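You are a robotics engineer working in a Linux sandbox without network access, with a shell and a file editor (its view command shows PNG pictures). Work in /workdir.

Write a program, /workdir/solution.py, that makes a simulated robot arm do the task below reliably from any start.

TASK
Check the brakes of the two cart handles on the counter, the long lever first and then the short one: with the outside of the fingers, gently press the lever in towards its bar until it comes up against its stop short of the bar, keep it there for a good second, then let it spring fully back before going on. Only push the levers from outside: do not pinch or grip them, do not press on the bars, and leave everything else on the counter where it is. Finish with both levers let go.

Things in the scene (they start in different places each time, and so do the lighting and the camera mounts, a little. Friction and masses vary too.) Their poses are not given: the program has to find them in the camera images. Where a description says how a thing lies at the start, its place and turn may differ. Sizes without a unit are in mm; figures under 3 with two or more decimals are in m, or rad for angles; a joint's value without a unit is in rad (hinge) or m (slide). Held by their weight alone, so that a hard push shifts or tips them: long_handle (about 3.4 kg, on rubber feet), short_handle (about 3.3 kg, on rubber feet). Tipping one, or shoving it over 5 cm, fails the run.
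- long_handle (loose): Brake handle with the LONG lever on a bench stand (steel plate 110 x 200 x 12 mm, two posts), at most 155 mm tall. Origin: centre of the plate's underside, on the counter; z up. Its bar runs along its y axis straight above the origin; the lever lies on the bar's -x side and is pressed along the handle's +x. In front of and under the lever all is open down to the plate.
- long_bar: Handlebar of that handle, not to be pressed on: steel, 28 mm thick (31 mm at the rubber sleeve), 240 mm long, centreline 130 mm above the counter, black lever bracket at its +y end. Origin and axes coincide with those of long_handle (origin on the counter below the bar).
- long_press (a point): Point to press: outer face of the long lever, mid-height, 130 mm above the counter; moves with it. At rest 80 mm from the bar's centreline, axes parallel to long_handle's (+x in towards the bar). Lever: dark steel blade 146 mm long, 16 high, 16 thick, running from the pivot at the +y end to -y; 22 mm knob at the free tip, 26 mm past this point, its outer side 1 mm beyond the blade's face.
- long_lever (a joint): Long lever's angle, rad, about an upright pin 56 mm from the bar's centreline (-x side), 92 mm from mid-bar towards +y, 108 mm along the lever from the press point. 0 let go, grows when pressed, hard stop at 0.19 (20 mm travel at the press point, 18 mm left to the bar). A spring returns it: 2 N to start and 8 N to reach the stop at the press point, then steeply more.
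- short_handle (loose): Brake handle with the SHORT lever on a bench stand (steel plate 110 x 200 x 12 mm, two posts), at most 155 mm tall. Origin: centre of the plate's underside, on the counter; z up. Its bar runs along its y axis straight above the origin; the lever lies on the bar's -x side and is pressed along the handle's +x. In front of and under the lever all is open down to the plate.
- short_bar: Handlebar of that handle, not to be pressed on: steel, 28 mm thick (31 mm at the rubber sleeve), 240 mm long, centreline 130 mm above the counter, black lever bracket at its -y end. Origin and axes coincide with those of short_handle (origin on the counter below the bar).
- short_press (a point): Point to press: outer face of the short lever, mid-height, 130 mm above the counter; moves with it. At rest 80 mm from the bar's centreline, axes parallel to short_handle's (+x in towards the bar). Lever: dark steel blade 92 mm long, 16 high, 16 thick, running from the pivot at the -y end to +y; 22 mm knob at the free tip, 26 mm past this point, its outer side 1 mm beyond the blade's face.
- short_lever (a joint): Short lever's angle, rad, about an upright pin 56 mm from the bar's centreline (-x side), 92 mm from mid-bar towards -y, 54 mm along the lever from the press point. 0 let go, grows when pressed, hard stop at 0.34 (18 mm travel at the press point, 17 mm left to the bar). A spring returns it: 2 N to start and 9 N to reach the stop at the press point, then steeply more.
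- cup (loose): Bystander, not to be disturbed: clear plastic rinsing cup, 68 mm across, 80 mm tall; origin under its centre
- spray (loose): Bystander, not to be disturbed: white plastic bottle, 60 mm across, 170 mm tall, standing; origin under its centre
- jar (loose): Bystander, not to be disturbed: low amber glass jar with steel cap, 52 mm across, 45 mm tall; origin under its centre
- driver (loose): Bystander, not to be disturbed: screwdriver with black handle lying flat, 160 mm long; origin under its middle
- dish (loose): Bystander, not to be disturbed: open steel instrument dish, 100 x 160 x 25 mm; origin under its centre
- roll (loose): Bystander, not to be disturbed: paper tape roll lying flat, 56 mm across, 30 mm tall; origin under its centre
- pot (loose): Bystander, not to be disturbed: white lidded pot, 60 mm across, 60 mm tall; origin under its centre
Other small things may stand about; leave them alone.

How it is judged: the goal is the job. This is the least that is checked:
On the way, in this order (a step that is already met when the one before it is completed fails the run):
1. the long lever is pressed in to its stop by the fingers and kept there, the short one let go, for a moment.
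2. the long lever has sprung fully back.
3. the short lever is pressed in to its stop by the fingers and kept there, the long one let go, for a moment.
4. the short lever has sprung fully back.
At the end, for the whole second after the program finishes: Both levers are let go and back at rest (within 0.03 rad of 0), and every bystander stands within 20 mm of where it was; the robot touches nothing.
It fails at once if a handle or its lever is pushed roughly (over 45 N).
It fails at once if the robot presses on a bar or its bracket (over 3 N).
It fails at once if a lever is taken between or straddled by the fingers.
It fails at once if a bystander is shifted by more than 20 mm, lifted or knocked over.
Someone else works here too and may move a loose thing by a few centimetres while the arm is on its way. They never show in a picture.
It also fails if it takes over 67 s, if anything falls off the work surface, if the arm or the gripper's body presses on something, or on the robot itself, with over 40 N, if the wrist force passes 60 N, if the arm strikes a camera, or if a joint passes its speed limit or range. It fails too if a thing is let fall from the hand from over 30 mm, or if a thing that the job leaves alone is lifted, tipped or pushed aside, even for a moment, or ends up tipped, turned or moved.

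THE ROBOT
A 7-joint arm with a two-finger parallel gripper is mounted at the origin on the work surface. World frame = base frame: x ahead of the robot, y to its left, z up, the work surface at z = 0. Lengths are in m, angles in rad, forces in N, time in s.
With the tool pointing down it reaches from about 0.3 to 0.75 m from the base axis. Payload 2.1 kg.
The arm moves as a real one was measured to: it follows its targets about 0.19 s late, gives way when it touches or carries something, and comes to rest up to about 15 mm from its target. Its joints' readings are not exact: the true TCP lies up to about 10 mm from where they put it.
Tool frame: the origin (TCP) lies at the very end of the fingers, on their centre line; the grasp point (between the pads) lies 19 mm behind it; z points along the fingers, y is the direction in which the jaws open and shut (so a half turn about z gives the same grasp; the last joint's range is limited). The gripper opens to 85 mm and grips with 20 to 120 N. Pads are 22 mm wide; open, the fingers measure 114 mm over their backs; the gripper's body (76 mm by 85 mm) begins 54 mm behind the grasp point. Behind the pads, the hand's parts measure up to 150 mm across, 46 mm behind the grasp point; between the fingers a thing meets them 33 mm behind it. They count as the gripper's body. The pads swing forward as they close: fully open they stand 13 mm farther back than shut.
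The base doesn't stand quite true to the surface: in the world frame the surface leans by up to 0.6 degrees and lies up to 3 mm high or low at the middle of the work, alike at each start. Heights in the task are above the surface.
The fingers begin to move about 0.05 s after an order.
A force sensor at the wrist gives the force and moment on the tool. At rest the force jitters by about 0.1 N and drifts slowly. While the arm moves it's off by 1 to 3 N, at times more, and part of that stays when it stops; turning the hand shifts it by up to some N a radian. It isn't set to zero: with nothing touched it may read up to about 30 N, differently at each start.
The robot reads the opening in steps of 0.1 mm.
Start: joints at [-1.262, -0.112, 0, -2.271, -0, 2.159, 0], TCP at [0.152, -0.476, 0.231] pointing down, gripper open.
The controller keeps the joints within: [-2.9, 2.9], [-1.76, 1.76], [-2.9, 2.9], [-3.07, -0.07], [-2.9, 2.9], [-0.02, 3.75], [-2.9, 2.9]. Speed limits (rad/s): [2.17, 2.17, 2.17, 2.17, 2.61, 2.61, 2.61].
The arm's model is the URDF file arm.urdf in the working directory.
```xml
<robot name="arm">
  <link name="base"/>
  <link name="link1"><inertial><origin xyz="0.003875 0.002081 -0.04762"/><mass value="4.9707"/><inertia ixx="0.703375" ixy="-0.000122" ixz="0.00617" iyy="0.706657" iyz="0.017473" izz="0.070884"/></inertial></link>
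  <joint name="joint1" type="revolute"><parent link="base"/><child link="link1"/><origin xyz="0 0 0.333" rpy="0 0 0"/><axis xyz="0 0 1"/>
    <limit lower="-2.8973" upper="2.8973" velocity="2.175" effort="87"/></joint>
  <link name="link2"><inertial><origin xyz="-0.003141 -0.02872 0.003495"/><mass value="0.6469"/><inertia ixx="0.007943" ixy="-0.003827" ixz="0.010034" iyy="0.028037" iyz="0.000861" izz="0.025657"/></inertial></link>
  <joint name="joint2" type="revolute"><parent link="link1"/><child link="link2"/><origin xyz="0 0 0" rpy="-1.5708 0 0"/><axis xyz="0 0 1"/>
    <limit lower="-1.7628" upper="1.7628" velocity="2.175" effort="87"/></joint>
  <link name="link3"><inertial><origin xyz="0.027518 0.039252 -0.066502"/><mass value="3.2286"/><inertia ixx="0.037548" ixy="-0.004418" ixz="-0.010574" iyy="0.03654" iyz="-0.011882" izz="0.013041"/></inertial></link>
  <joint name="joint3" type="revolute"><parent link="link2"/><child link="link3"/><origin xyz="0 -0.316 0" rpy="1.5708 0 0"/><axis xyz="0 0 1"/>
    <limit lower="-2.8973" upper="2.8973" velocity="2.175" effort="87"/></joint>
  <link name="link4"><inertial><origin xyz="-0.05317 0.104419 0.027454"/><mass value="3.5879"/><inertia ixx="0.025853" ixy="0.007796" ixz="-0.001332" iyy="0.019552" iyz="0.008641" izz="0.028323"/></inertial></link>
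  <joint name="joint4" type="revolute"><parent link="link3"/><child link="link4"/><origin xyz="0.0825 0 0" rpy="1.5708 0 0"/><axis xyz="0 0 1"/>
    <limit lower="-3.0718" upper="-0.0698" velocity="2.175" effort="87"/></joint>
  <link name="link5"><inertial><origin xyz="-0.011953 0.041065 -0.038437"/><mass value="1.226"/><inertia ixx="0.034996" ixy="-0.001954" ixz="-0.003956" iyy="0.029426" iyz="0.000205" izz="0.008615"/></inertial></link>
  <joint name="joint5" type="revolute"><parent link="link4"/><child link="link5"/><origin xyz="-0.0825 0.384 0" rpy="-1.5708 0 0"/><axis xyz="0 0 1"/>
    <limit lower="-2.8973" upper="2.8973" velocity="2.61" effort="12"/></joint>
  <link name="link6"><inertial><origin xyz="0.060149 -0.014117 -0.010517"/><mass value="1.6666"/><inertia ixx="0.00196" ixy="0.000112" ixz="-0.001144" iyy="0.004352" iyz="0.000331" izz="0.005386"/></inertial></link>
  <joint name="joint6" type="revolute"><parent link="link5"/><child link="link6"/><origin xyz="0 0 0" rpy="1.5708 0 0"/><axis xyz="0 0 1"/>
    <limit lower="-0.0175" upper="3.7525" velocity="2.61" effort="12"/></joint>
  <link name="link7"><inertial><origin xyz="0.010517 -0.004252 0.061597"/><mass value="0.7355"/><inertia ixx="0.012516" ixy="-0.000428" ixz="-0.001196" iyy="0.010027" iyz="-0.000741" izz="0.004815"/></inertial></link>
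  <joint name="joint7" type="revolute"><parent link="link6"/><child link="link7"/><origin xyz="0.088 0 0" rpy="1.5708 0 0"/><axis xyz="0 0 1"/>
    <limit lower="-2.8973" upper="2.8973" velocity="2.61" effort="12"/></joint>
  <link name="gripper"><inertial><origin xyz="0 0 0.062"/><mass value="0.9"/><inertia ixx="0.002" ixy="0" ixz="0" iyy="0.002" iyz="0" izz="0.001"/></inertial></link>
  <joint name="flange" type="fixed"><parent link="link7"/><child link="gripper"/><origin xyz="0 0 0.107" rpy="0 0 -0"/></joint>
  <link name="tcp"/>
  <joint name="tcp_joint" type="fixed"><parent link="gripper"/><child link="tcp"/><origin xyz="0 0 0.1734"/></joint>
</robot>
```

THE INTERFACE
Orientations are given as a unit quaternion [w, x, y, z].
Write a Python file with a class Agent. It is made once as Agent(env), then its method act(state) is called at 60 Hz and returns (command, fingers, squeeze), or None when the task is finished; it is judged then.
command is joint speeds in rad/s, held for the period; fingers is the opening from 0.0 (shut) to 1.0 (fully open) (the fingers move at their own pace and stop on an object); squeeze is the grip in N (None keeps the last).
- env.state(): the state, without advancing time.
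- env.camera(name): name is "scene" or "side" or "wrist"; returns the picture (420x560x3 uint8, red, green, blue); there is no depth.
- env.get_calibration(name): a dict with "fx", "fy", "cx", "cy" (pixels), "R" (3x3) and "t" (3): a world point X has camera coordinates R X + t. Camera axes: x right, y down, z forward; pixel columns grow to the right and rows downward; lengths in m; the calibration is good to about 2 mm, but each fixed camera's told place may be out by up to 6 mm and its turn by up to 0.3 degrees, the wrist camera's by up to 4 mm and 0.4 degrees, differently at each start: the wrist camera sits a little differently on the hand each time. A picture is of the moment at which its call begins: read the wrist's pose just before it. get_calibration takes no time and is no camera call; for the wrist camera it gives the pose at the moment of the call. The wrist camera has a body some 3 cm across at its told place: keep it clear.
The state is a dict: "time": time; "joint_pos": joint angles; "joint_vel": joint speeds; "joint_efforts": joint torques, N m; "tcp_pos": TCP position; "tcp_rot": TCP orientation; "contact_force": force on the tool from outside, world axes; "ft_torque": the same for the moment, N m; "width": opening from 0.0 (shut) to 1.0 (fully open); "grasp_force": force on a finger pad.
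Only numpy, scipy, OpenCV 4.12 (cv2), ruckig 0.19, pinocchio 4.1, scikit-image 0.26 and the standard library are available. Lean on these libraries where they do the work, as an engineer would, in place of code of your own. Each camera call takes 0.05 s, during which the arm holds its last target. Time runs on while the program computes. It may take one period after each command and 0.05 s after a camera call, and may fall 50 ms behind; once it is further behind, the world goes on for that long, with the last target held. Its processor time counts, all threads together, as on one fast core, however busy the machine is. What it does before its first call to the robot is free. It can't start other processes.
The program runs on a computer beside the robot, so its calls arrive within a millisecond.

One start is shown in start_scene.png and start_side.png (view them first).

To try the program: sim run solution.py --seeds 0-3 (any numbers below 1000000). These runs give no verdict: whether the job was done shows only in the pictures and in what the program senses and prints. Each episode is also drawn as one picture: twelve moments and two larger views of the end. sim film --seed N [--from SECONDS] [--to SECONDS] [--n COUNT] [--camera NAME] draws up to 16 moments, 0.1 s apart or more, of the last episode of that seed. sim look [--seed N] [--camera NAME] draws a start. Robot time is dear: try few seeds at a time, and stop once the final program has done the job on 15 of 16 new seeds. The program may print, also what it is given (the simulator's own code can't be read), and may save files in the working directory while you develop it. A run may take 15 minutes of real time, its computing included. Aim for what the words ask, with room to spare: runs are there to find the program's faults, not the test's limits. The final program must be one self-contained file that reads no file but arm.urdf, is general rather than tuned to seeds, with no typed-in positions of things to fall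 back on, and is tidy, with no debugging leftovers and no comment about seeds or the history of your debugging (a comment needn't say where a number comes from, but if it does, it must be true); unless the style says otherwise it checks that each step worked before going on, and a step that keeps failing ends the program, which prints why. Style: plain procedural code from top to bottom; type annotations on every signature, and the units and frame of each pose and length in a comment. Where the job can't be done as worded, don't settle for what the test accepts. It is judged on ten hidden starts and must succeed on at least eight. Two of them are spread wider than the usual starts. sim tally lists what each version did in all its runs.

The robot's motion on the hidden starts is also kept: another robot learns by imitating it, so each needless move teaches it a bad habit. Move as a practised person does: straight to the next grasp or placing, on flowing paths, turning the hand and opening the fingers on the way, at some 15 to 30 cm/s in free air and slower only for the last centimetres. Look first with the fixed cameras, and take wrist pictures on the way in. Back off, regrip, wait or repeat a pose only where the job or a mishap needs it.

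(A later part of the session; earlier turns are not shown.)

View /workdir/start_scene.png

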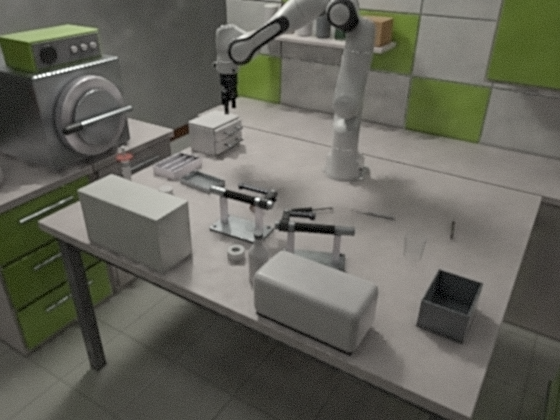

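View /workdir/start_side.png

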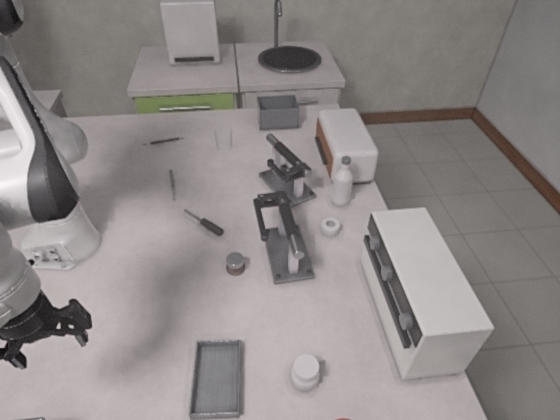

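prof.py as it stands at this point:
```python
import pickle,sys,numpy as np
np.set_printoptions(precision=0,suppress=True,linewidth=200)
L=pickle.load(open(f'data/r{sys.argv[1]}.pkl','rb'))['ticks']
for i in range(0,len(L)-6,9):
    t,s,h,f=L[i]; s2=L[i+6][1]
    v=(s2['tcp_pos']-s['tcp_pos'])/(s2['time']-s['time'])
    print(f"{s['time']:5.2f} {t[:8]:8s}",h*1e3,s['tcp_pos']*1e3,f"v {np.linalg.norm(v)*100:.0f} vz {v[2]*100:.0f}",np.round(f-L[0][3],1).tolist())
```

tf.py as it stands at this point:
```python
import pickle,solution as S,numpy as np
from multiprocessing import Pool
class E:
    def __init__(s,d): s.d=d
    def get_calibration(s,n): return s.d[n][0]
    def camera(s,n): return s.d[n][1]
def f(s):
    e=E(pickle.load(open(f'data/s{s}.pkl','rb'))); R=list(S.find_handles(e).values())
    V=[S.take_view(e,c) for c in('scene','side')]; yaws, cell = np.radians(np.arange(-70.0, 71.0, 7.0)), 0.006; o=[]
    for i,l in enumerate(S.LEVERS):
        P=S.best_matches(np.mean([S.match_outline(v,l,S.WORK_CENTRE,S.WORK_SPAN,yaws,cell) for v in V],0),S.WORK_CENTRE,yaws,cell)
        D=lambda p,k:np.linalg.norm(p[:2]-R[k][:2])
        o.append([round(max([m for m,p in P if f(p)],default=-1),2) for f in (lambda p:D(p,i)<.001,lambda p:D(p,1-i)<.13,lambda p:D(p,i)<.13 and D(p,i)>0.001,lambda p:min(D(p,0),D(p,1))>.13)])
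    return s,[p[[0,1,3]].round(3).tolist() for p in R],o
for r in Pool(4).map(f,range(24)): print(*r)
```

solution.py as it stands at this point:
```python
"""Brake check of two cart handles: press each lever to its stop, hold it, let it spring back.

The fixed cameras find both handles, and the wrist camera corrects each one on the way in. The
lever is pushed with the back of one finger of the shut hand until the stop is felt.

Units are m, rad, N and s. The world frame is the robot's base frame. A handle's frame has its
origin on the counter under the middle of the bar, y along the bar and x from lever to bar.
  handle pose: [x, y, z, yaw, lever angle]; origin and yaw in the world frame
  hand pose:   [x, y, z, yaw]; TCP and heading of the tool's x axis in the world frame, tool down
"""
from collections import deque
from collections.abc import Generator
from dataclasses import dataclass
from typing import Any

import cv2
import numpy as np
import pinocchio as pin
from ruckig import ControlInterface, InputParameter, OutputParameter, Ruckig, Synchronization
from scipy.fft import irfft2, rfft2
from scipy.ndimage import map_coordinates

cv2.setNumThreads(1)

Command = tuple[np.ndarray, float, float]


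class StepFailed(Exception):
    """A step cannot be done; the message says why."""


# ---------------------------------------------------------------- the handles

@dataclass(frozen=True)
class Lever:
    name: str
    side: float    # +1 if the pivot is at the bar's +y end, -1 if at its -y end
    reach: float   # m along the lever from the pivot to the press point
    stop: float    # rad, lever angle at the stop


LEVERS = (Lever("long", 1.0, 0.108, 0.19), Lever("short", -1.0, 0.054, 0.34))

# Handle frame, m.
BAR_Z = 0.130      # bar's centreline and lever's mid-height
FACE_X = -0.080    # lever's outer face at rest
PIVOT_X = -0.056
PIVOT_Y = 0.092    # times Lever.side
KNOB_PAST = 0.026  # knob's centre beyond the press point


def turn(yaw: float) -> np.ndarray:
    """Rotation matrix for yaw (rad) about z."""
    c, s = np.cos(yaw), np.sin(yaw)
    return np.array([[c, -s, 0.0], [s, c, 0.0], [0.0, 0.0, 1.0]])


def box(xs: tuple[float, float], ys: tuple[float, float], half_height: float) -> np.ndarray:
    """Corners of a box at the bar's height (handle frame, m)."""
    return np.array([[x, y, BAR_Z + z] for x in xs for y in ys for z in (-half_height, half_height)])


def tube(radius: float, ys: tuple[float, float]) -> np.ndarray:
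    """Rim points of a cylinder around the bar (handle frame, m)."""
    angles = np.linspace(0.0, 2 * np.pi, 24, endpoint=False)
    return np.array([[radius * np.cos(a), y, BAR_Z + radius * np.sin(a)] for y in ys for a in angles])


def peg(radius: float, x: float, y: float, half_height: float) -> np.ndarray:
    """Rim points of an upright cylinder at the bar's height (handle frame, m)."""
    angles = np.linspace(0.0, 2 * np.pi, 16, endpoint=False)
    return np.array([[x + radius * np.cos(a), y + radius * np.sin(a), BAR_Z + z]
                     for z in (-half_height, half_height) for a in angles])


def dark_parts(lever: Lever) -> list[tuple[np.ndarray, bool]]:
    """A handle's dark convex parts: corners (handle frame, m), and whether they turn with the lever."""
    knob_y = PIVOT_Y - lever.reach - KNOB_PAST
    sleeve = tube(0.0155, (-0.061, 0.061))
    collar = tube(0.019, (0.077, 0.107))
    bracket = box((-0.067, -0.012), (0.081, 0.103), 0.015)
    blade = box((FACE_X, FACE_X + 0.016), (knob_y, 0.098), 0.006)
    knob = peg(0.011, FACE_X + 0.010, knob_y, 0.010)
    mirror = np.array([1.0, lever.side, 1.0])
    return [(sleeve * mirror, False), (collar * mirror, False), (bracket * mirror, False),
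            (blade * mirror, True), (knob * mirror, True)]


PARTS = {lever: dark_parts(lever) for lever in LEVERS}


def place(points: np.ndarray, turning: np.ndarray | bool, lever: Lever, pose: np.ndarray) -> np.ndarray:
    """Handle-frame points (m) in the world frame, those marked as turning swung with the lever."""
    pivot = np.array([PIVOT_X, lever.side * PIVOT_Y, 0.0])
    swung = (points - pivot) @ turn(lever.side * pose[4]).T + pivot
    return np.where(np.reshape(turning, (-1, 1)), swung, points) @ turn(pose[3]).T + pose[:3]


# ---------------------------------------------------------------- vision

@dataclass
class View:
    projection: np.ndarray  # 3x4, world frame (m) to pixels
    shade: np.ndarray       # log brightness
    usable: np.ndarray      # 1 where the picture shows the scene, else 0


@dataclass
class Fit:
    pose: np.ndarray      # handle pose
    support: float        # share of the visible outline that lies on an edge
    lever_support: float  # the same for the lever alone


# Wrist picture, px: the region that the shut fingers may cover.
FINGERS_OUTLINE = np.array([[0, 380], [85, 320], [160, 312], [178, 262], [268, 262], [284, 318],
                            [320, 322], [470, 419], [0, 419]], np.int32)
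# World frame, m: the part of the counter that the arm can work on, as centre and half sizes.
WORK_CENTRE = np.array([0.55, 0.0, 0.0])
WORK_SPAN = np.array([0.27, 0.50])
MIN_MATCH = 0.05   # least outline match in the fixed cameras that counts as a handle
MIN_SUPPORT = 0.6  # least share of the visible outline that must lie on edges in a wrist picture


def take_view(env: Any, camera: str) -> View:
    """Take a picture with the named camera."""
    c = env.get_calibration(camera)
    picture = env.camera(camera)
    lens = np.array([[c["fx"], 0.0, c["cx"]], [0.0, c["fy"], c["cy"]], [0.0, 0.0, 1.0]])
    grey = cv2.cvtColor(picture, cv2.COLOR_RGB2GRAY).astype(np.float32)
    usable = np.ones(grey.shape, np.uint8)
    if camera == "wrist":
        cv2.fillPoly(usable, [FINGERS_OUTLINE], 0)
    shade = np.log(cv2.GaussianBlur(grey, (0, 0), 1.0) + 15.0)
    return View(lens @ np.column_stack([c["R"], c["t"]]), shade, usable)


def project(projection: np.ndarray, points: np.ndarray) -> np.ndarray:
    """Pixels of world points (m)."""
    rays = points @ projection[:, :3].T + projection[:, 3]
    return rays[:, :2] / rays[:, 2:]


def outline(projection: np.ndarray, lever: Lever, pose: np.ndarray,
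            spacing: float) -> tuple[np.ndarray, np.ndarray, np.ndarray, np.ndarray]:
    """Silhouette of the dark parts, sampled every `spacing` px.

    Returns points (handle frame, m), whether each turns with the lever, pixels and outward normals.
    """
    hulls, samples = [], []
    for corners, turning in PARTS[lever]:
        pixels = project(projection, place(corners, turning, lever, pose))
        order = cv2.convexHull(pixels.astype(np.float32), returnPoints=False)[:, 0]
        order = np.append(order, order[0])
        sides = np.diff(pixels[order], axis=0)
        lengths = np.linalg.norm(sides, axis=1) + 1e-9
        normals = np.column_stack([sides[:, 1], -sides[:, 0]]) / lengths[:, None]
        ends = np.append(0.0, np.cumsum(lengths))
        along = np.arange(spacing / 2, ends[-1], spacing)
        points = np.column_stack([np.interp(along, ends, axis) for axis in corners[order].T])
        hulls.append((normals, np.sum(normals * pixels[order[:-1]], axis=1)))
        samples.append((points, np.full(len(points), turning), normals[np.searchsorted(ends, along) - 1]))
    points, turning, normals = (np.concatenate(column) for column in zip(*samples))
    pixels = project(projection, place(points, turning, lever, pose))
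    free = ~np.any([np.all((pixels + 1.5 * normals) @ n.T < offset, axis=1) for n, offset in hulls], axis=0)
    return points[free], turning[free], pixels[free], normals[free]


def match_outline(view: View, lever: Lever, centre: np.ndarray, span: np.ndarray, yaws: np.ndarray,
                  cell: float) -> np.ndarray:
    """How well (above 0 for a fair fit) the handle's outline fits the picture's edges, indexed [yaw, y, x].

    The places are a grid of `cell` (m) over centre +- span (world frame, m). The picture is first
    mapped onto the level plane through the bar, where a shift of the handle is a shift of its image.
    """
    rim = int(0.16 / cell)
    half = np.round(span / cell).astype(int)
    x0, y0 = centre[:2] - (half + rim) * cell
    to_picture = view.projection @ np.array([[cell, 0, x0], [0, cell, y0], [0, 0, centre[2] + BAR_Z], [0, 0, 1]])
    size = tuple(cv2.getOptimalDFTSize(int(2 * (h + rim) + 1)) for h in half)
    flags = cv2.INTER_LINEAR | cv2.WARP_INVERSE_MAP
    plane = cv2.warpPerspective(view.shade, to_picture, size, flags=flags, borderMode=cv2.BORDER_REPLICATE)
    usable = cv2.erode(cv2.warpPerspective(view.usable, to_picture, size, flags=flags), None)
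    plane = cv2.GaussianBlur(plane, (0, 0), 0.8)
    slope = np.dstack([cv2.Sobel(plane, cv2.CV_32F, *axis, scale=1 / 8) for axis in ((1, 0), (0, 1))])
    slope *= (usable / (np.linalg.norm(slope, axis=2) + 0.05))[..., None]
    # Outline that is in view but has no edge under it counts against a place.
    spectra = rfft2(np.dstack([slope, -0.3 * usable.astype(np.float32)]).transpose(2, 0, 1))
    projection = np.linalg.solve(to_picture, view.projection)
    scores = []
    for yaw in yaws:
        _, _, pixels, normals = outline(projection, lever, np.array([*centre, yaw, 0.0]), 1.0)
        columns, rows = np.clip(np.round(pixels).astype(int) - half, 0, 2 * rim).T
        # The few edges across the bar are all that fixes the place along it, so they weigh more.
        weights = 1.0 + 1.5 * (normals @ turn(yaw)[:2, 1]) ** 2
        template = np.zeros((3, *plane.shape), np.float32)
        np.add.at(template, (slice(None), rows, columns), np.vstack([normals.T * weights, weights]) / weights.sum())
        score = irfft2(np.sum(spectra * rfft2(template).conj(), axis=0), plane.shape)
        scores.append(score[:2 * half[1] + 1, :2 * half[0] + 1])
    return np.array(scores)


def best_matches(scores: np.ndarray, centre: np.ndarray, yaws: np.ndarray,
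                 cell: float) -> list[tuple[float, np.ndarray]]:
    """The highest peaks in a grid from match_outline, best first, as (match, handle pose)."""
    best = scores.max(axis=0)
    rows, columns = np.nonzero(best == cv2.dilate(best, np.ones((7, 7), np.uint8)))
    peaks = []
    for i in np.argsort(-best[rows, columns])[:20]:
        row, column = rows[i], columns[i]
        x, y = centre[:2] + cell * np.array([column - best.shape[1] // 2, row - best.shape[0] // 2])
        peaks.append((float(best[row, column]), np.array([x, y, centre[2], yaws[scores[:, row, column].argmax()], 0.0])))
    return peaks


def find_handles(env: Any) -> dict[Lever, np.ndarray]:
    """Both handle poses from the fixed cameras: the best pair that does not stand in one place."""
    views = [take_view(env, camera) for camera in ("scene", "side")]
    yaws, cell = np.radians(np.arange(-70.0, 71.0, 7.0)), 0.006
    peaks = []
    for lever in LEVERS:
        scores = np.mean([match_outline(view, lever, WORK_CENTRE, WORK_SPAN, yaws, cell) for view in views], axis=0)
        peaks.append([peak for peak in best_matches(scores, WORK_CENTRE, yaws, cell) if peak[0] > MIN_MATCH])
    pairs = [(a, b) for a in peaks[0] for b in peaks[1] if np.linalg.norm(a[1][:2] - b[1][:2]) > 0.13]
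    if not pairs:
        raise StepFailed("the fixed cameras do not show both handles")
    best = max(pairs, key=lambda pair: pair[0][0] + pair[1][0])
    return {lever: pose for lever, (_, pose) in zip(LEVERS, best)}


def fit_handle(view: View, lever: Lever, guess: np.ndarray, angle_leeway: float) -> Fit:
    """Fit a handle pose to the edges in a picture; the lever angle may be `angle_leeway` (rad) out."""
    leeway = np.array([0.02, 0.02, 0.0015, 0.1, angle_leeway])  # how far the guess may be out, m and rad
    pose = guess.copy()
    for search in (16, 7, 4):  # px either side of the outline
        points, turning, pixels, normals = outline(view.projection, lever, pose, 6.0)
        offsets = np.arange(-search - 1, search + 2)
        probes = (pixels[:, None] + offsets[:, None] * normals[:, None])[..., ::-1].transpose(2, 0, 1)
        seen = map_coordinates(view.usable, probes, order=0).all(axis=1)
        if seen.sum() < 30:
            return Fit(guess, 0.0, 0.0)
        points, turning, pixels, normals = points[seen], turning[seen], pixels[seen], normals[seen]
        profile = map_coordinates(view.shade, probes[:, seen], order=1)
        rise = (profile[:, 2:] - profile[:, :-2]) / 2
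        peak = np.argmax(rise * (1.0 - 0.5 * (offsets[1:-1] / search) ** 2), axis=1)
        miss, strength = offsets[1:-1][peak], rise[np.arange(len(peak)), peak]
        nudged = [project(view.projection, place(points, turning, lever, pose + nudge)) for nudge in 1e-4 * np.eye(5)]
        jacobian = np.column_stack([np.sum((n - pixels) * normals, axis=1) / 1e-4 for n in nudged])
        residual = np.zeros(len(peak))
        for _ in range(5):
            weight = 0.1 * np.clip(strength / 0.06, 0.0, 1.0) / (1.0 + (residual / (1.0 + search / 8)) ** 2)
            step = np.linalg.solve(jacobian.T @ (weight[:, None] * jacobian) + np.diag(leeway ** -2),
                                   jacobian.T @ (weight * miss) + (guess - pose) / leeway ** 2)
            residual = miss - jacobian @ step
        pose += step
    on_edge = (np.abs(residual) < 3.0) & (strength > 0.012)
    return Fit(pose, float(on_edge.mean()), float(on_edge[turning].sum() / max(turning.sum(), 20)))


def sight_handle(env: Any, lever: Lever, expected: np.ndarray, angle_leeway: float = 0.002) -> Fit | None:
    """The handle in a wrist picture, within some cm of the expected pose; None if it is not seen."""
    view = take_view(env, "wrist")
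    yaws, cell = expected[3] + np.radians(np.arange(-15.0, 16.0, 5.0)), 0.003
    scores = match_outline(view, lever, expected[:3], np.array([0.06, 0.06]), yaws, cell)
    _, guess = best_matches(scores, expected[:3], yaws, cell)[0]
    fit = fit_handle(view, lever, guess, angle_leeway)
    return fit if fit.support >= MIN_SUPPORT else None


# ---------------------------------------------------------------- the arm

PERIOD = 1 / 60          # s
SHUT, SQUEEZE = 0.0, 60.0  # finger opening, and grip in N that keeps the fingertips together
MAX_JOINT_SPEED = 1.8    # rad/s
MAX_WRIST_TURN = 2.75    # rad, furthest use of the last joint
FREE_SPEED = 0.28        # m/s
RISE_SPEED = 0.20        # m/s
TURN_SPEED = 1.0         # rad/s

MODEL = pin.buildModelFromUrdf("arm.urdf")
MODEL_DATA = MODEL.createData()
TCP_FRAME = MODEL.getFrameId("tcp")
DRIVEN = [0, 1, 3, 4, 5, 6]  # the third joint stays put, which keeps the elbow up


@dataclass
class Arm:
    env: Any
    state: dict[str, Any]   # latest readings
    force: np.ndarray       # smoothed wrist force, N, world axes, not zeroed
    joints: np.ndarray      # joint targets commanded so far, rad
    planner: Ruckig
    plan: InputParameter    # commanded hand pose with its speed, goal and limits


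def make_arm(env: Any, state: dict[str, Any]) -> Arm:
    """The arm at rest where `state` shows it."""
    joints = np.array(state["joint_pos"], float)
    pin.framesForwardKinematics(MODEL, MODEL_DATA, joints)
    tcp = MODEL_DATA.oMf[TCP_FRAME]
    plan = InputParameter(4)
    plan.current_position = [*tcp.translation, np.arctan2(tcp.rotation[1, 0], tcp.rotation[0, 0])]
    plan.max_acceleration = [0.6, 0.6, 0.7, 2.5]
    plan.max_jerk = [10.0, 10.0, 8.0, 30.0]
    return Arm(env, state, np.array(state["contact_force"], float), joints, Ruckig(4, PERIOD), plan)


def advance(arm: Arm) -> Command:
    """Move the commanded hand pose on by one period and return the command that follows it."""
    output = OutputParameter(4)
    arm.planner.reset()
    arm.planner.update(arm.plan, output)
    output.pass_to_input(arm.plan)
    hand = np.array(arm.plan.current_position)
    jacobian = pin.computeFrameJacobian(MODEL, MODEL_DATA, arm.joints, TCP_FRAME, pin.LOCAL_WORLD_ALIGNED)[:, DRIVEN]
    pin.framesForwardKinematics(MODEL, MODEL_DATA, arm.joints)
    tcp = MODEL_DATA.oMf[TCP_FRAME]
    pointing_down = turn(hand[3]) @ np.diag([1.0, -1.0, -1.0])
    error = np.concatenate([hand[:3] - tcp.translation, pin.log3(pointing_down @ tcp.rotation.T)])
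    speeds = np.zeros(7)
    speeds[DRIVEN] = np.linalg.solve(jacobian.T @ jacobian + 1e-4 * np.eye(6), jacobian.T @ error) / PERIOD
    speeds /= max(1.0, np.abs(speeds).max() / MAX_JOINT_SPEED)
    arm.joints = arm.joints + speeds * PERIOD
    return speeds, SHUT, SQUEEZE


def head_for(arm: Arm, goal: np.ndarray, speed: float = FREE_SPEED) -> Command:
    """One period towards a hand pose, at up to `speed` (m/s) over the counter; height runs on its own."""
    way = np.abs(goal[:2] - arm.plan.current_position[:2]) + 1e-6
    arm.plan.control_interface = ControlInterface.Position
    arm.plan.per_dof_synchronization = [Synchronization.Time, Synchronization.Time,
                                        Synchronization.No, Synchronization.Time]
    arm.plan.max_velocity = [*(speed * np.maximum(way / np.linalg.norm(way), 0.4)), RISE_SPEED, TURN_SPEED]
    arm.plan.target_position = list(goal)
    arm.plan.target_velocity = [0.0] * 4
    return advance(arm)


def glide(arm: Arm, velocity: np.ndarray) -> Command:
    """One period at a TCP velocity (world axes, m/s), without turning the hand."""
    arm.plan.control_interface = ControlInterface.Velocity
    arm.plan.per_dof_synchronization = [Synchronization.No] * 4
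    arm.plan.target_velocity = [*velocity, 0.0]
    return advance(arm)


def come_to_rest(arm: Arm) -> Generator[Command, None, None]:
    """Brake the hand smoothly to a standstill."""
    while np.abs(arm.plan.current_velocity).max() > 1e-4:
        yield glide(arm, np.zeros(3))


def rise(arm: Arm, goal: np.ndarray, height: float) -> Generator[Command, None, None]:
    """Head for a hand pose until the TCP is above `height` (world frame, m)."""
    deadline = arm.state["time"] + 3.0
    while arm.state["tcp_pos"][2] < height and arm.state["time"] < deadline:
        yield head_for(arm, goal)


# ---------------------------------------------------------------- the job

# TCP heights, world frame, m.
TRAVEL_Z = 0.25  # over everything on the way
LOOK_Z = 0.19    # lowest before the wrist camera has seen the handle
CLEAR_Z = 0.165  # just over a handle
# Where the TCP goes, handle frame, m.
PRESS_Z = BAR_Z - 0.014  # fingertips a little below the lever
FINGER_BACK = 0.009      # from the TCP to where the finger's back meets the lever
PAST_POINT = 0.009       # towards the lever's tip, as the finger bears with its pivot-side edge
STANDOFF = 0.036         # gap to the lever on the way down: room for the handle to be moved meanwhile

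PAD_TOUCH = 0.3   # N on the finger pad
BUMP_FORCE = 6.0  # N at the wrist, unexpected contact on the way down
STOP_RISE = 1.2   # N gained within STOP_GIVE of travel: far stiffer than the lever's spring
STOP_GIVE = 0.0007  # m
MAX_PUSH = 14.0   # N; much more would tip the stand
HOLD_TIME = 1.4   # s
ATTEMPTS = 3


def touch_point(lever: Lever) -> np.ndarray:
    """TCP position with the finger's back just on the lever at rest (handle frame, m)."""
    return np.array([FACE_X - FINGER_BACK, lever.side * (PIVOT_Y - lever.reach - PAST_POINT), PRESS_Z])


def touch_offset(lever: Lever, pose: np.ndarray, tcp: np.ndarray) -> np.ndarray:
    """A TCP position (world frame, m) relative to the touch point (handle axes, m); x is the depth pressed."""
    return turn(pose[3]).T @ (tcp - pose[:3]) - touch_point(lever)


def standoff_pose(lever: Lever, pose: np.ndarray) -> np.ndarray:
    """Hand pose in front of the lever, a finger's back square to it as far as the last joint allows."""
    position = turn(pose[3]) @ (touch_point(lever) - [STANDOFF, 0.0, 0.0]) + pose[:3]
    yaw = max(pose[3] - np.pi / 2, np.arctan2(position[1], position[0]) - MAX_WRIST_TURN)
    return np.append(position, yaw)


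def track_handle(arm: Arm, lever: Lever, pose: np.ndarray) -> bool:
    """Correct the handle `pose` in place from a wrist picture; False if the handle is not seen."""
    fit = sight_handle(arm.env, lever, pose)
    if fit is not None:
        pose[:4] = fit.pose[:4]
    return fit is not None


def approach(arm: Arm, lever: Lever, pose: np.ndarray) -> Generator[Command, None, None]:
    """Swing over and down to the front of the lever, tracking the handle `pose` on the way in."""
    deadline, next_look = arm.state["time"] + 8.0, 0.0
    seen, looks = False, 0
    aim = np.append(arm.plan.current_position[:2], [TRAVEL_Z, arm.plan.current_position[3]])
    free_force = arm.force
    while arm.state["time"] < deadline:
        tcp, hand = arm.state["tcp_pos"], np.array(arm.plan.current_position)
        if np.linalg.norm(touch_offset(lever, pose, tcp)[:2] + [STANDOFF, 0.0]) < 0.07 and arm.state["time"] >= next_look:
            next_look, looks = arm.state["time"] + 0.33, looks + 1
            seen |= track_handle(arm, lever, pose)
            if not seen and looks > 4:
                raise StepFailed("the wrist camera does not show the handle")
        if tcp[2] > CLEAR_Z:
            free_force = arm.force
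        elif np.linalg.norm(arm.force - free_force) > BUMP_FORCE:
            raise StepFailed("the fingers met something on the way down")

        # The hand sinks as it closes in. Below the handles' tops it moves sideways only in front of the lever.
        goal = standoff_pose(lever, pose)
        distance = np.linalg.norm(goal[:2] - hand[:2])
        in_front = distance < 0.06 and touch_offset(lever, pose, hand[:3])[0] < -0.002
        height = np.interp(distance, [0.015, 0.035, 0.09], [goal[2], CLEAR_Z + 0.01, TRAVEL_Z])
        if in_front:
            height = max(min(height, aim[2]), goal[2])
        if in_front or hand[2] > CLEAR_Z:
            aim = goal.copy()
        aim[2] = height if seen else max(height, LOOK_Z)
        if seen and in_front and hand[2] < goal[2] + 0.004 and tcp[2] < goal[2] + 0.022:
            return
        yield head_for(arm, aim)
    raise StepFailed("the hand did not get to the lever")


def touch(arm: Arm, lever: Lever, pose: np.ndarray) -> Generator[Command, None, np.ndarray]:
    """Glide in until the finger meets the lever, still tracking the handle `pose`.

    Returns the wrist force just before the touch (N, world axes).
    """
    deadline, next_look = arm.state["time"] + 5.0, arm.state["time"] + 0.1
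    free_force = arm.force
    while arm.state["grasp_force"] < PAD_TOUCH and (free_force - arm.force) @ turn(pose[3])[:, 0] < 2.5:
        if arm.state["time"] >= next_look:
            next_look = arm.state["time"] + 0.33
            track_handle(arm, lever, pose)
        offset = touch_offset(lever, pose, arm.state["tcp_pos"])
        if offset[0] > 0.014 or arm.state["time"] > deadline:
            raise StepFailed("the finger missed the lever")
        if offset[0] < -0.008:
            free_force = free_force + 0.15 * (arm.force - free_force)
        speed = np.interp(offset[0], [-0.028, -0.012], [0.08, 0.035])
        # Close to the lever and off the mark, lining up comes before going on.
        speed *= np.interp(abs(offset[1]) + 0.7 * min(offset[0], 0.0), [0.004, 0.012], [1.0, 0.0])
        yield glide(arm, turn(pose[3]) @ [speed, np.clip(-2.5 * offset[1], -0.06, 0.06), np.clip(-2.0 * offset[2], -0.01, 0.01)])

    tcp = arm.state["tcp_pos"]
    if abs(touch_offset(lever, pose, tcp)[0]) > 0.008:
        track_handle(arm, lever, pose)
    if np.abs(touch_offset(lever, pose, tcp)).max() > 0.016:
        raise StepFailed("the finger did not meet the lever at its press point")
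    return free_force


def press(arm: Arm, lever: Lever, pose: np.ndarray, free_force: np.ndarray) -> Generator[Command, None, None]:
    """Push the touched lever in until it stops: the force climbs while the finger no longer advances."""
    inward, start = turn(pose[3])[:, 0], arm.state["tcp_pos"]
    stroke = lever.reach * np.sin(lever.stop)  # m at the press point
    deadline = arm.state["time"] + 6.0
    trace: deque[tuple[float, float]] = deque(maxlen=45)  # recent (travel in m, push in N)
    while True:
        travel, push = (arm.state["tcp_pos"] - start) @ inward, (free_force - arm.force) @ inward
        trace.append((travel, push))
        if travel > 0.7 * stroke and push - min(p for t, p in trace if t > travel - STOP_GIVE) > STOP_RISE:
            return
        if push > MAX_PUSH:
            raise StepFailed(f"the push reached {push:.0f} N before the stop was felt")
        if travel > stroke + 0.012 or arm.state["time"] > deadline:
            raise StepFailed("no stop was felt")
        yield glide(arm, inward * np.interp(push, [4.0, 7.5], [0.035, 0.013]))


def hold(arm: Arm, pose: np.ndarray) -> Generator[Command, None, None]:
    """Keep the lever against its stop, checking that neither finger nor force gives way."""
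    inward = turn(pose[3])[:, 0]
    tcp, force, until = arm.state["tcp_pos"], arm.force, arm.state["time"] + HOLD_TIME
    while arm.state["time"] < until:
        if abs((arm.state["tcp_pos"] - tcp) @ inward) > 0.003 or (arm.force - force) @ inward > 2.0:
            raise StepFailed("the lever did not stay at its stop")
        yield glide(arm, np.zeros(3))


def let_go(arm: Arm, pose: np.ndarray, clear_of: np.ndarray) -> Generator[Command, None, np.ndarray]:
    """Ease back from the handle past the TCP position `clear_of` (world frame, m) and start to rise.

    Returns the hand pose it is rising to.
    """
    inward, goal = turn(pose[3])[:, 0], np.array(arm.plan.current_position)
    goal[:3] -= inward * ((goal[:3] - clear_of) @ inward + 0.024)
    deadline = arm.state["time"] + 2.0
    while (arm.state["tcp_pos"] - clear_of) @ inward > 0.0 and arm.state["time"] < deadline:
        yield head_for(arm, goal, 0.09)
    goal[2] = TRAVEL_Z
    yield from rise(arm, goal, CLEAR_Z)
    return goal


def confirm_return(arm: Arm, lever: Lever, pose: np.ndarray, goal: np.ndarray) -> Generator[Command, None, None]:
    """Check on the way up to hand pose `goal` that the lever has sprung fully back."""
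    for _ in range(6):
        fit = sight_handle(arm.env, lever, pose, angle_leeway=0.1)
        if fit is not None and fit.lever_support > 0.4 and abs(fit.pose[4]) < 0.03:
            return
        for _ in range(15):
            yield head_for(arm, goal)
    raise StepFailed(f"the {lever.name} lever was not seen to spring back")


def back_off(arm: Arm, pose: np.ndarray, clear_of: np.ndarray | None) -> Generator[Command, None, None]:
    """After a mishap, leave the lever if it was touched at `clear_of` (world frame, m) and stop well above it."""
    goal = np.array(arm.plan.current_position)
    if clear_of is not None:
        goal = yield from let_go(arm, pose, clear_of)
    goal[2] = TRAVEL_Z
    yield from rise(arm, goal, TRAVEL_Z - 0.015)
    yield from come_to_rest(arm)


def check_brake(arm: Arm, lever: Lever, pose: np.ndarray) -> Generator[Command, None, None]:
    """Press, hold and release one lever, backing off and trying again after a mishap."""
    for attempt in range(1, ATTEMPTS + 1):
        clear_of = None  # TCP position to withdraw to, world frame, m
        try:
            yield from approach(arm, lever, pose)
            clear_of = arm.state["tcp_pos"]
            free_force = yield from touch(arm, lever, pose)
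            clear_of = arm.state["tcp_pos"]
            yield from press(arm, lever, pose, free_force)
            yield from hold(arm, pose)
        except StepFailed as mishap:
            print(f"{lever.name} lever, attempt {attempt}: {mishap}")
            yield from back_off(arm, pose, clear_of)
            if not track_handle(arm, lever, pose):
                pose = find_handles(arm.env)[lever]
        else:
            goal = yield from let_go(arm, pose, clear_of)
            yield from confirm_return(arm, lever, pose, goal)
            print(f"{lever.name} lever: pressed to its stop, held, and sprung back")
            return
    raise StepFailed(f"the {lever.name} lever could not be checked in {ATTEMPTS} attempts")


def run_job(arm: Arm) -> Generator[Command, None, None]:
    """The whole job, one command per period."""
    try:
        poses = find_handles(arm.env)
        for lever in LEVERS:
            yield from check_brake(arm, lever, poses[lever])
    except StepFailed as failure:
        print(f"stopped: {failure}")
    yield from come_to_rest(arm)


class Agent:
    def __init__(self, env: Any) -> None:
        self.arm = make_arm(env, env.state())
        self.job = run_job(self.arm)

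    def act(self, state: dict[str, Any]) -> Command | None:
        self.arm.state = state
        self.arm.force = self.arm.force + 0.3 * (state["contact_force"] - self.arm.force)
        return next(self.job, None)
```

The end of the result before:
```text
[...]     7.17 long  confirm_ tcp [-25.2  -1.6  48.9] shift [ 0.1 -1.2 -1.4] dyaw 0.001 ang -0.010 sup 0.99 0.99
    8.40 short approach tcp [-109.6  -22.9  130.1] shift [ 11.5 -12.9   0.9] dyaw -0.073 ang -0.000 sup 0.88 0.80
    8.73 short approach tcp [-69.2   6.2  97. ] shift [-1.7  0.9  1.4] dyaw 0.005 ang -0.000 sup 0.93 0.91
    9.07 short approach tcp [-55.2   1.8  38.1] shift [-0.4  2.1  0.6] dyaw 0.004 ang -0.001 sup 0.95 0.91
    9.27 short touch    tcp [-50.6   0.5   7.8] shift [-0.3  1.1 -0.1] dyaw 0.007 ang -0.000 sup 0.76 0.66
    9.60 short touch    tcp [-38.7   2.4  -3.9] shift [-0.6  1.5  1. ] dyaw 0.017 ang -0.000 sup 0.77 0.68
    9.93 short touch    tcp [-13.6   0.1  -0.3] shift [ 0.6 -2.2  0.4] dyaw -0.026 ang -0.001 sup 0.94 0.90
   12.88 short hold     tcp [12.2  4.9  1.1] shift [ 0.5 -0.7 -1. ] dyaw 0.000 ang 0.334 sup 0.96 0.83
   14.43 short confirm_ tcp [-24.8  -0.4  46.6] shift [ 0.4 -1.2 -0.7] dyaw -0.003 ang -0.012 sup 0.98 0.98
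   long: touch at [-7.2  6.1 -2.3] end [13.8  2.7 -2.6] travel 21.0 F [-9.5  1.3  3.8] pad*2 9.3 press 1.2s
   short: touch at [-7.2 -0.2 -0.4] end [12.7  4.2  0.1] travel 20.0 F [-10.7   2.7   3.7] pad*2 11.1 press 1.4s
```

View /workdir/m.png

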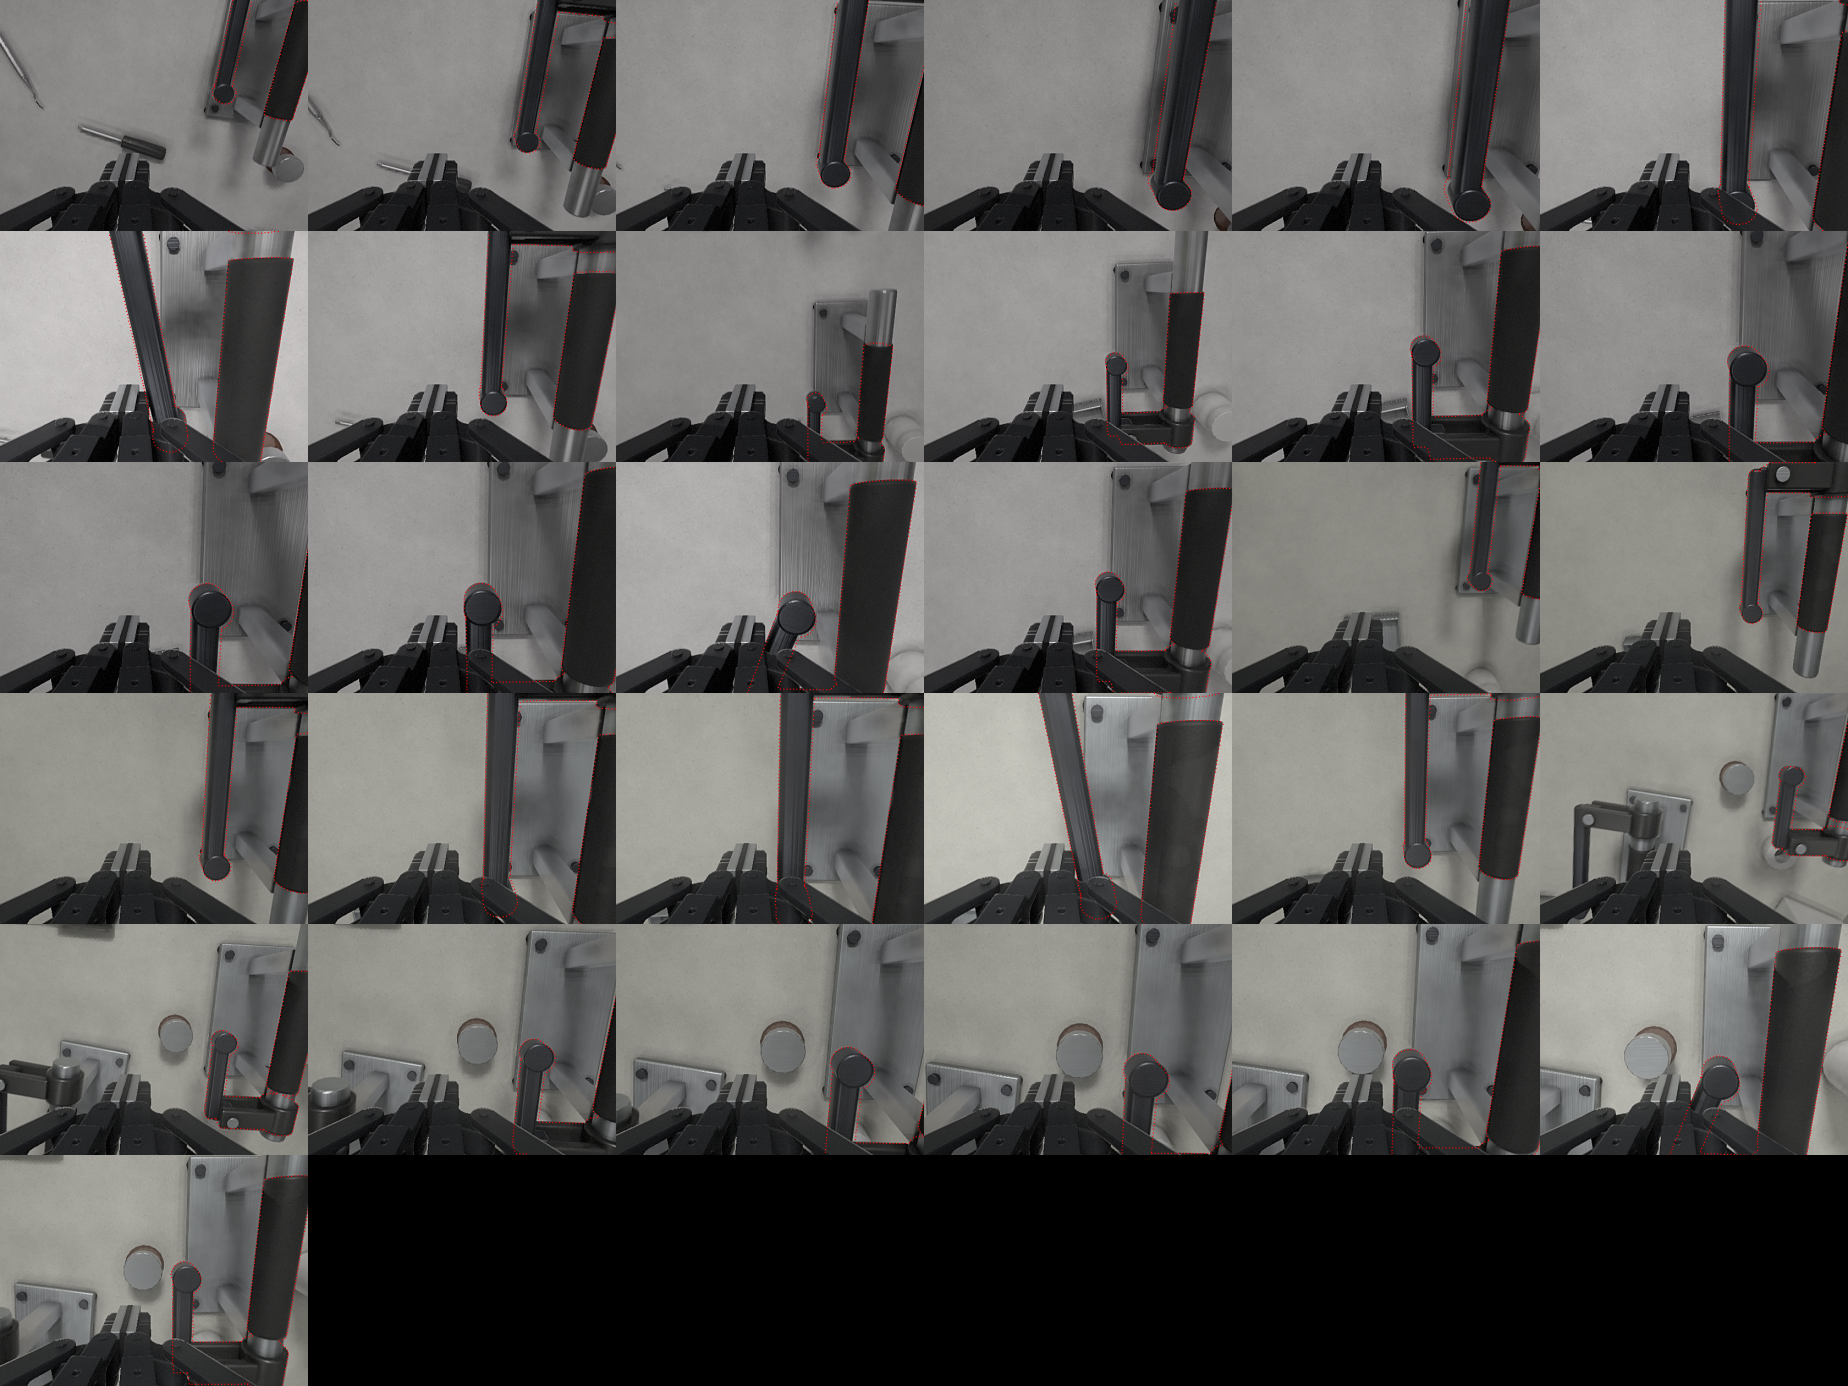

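```bash
cd /workdir; sed -i 's/^FINGER_BACK = 0.009 /FINGER_BACK = 0.015 /; s/^STANDOFF = 0.036 /STANDOFF = 0.032 /' solution.py; cat > clr.py <<'E'
from tf0 import *
def g(s):
    e=E(pickle.load(open(f'data/s{s}.pkl','rb'))); R=S.find_handles(e); o=[]
    for l,m in (S.LEVERS,S.LEVERS[::-1]):
        p=S.standoff_pose(l,R[l]); q=S.turn(R[m][3]).T@(p[:3]-R[m][:3])
        d=np.hypot(max(-.081-q[0],q[0]-.019,0),max(abs(q[1])-.12,0)); o.append((round(d*1e3),round(np.arctan2(p[1],p[0])-p[3],2),round(np.hypot(*p[:2]),2)))
    return s,round(np.linalg.norm(np.subtract(*R.values())[:2]),3),o
for r in Pool(4).map(g,range(24)): print(*r)
E
head -7 tf.py | head -6 > tf0.py; OMP_NUM_THREADS=1 python clr.py | sed 's/np.float64//g'; python prof.py 2 | sed -n '18,34p;66,84p'
```

```text
0 0.306 [(240, (2.47), (0.49)), (265, (0.89), (0.49))]
1 0.417 [(381, (0.77), (0.47)), (277, (2.2), (0.56))]
2 0.446 [(317, (2.28), (0.54)), (332, (1.53), (0.49))]
3 0.344 [(301, (0.91), (0.49)), (239, (2.23), (0.51))]
4 0.258 [(172, (2.22), (0.5)), (148, (1.7), (0.5))]
5 0.564 [(455, (1.26), (0.51)), (451, (2.53), (0.55))]
6 0.377 [(275, (2.25), (0.43)), (261, (1.4), (0.48))]
7 0.453 [(333, (1.48), (0.5)), (256, (1.73), (0.57))]
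8 0.426 [(234, (1.55), (0.55)), (343, (1.15), (0.49))]
9 0.275 [(286, (0.88), (0.47)), (63, (1.08), (0.59))]
10 0.365 [(267, (2.3), (0.55)), (344, (0.7), (0.54))]
11 0.469 [(369, (2.63), (0.52)), (357, (1.46), (0.45))]
12 0.399 [(261, (1.77), (0.54)), (309, (2.5), (0.57))]
13 0.415 [(287, (1.51), (0.52)), (343, (2.65), (0.5))]
14 0.529 [(490, (0.51), (0.52)), (334, (1.64), (0.58))]
15 0.318 [(232, (2.41), (0.56)), (220, (1.52), (0.54))]
16 0.432 [(318, (1.38), (0.4)), (220, (1.6), (0.47))]
17 0.313 [(202, (2.0), (0.41)), (246, (0.96), (0.48))]
18 0.574 [(438, (1.39), (0.54)), (385, (1.85), (0.58))]
19 0.425 [(272, (1.41), (0.54)), (309, (1.81), (0.39))]
20 0.364 [(326, (0.96), (0.46)), (137, (1.11), (0.54))]
21 0.318 [(248, (2.53), (0.47)), (180, (1.82), (0.45))]
22 0.33 [(200, (1.27), (0.57)), (205, (1.57), (0.44))]
23 0.27 [(175, (2.31), (0.52)), (176, (1.61), (0.49))]
 2.72 approach [  454.    95.   250. -1828.] [417.  44. 250.] v 26 vz 0 [-0.5, -0.3, -0.3]
 2.87 approach [  472.   129.   249. -1861.] [435.  79. 250.] v 26 vz 0 [-0.7, -0.1, -0.4]
 3.02 approach [  485.   157.   235. -1886.] [452. 113. 250.] v 24 vz -5 [-0.1, -0.4, 0.4]
 3.22 approach [  494.   172.   208. -1909.] [472. 151. 238.] v 18 vz -13 [0.2, 0.3, 0.7]
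 3.37 approach [  501.   174.   178. -1931.] [482. 165. 217.] v 19 vz -18 [0.1, -0.1, 0.9]
 3.57 approach [  506.   171.   148. -1949.] [492. 170. 181.] v 17 vz -16 [0.3, 0.3, -0.1]
 3.72 approach [  511.   169.   126. -1968.] [498. 169. 157.] v 16 vz -15 [-0.3, -0.8, 0.3]
 3.92 touch    [  517.   166.   118. -1978.] [504. 167. 128.] v 8 vz -8 [-0.2, -0.1, -0.2]
 4.12 touch    [  529.   164.   119. -1978.] [507. 165. 115.] v 5 vz 0 [-0.3, -0.6, -0.7]
 4.32 touch    [  540.   161.   120. -1978.] [519. 162. 117.] v 8 vz 2 [-0.6, -0.2, -0.1]
 4.47 touch    [  552.   157.   122. -1978.] [531. 161. 120.] v 7 vz 1 [-0.4, -0.1, 0.2]
 4.67 touch    [  562.   152.   122. -1978.] [545. 157. 121.] v 7 vz 0 [-0.3, -0.2, 0.3]
 4.82 touch    [  568.   148.   122. -1978.] [554. 154. 121.] v 5 vz -0 [0.1, -0.1, 0.0]
 4.97 press    [  572.   145.   122. -1978.] [560. 150. 121.] v 2 vz 0 [-1.9, 0.5, 1.3]
 5.12 press    [  577.   142.   122. -1978.] [562. 149. 121.] v 2 vz 0 [-3.2, 0.9, 1.1]
 5.27 press    [  582.   140.   122. -1978.] [564. 147. 121.] v 2 vz 0 [-4.0, 1.2, 1.3]
 5.42 press    [  586.   139.   122. -1978.] [567. 145. 121.] v 2 vz 0 [-5.0, 1.6, 1.6]
10.32 approach [  481.   -41.   250. -2018.] [504.  12. 244.] v 28 vz 1 [0.1, -1.0, -0.3]
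10.47 approach [  473.   -81.   250. -2025.] [494. -29. 245.] v 28 vz 0 [-0.6, -0.4, 0.0]
10.62 approach [  464.  -122.   250. -2031.] [483. -70. 245.] v 28 vz 0 [-0.0, -0.1, -0.3]
10.77 approach [  455.  -162.   250. -2037.] [ 472. -110.  246.] v 28 vz 0 [0.1, 0.1, -0.2]
10.92 approach [  447.  -201.   247. -2043.] [ 461. -150.  246.] v 27 vz 0 [-0.2, -0.7, 0.6]
11.12 approach [  440.  -230.   230. -2048.] [ 444. -199.  245.] v 20 vz -4 [-0.8, -0.3, 0.6]
11.27 approach [  433.  -254.   202. -2040.] [ 437. -226.  237.] v 17 vz -12 [-0.8, -1.0, 0.9]
11.47 approach [  430.  -271.   172. -2034.] [ 432. -250.  208.] v 21 vz -18 [-0.2, -0.6, 0.8]
11.62 approach [  427.  -274.   142. -2029.] [ 428. -265.  181.] v 18 vz -17 [-0.3, -0.8, -0.3]
11.82 approach [  425.  -272.   122. -2023.] [ 426. -272.  145.] v 15 vz -15 [-0.3, -1.0, 0.2]
11.97 touch    [  425.  -271.   116. -2020.] [ 424. -271.  125.] v 7 vz -6 [-0.1, -0.4, -0.1]
12.17 touch    [  435.  -275.   116. -2020.] [ 423. -269.  114.] v 1 vz -0 [-0.2, -0.1, -0.8]
12.37 touch    [  446.  -279.   117. -2020.] [ 428. -271.  115.] v 6 vz 2 [-0.6, -0.1, -0.2]
12.52 touch    [  456.  -283.   118. -2020.] [ 436. -275.  117.] v 7 vz 1 [-0.3, -0.7, -0.0]
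12.72 press    [  462.  -285.   118. -2020.] [ 449. -280.  118.] v 3 vz -0 [-0.8, 0.2, 1.1]
12.87 press    [  467.  -288.   118. -2020.] [ 453. -281.  118.] v 1 vz 0 [-3.5, 1.9, 3.0]
13.02 press    [  471.  -290.   118. -2020.] [ 454. -281.  118.] v 2 vz 0 [-4.2, 2.5, 2.8]
13.17 press    [  475.  -291.   118. -2020.] [ 457. -281.  118.] v 2 vz 0 [-4.8, 3.3, 3.3]
13.32 press    [  478.  -293.   118. -2020.] [ 459. -282.  118.] v 1 vz 0 [-5.5, 4.1, 3.6]
```

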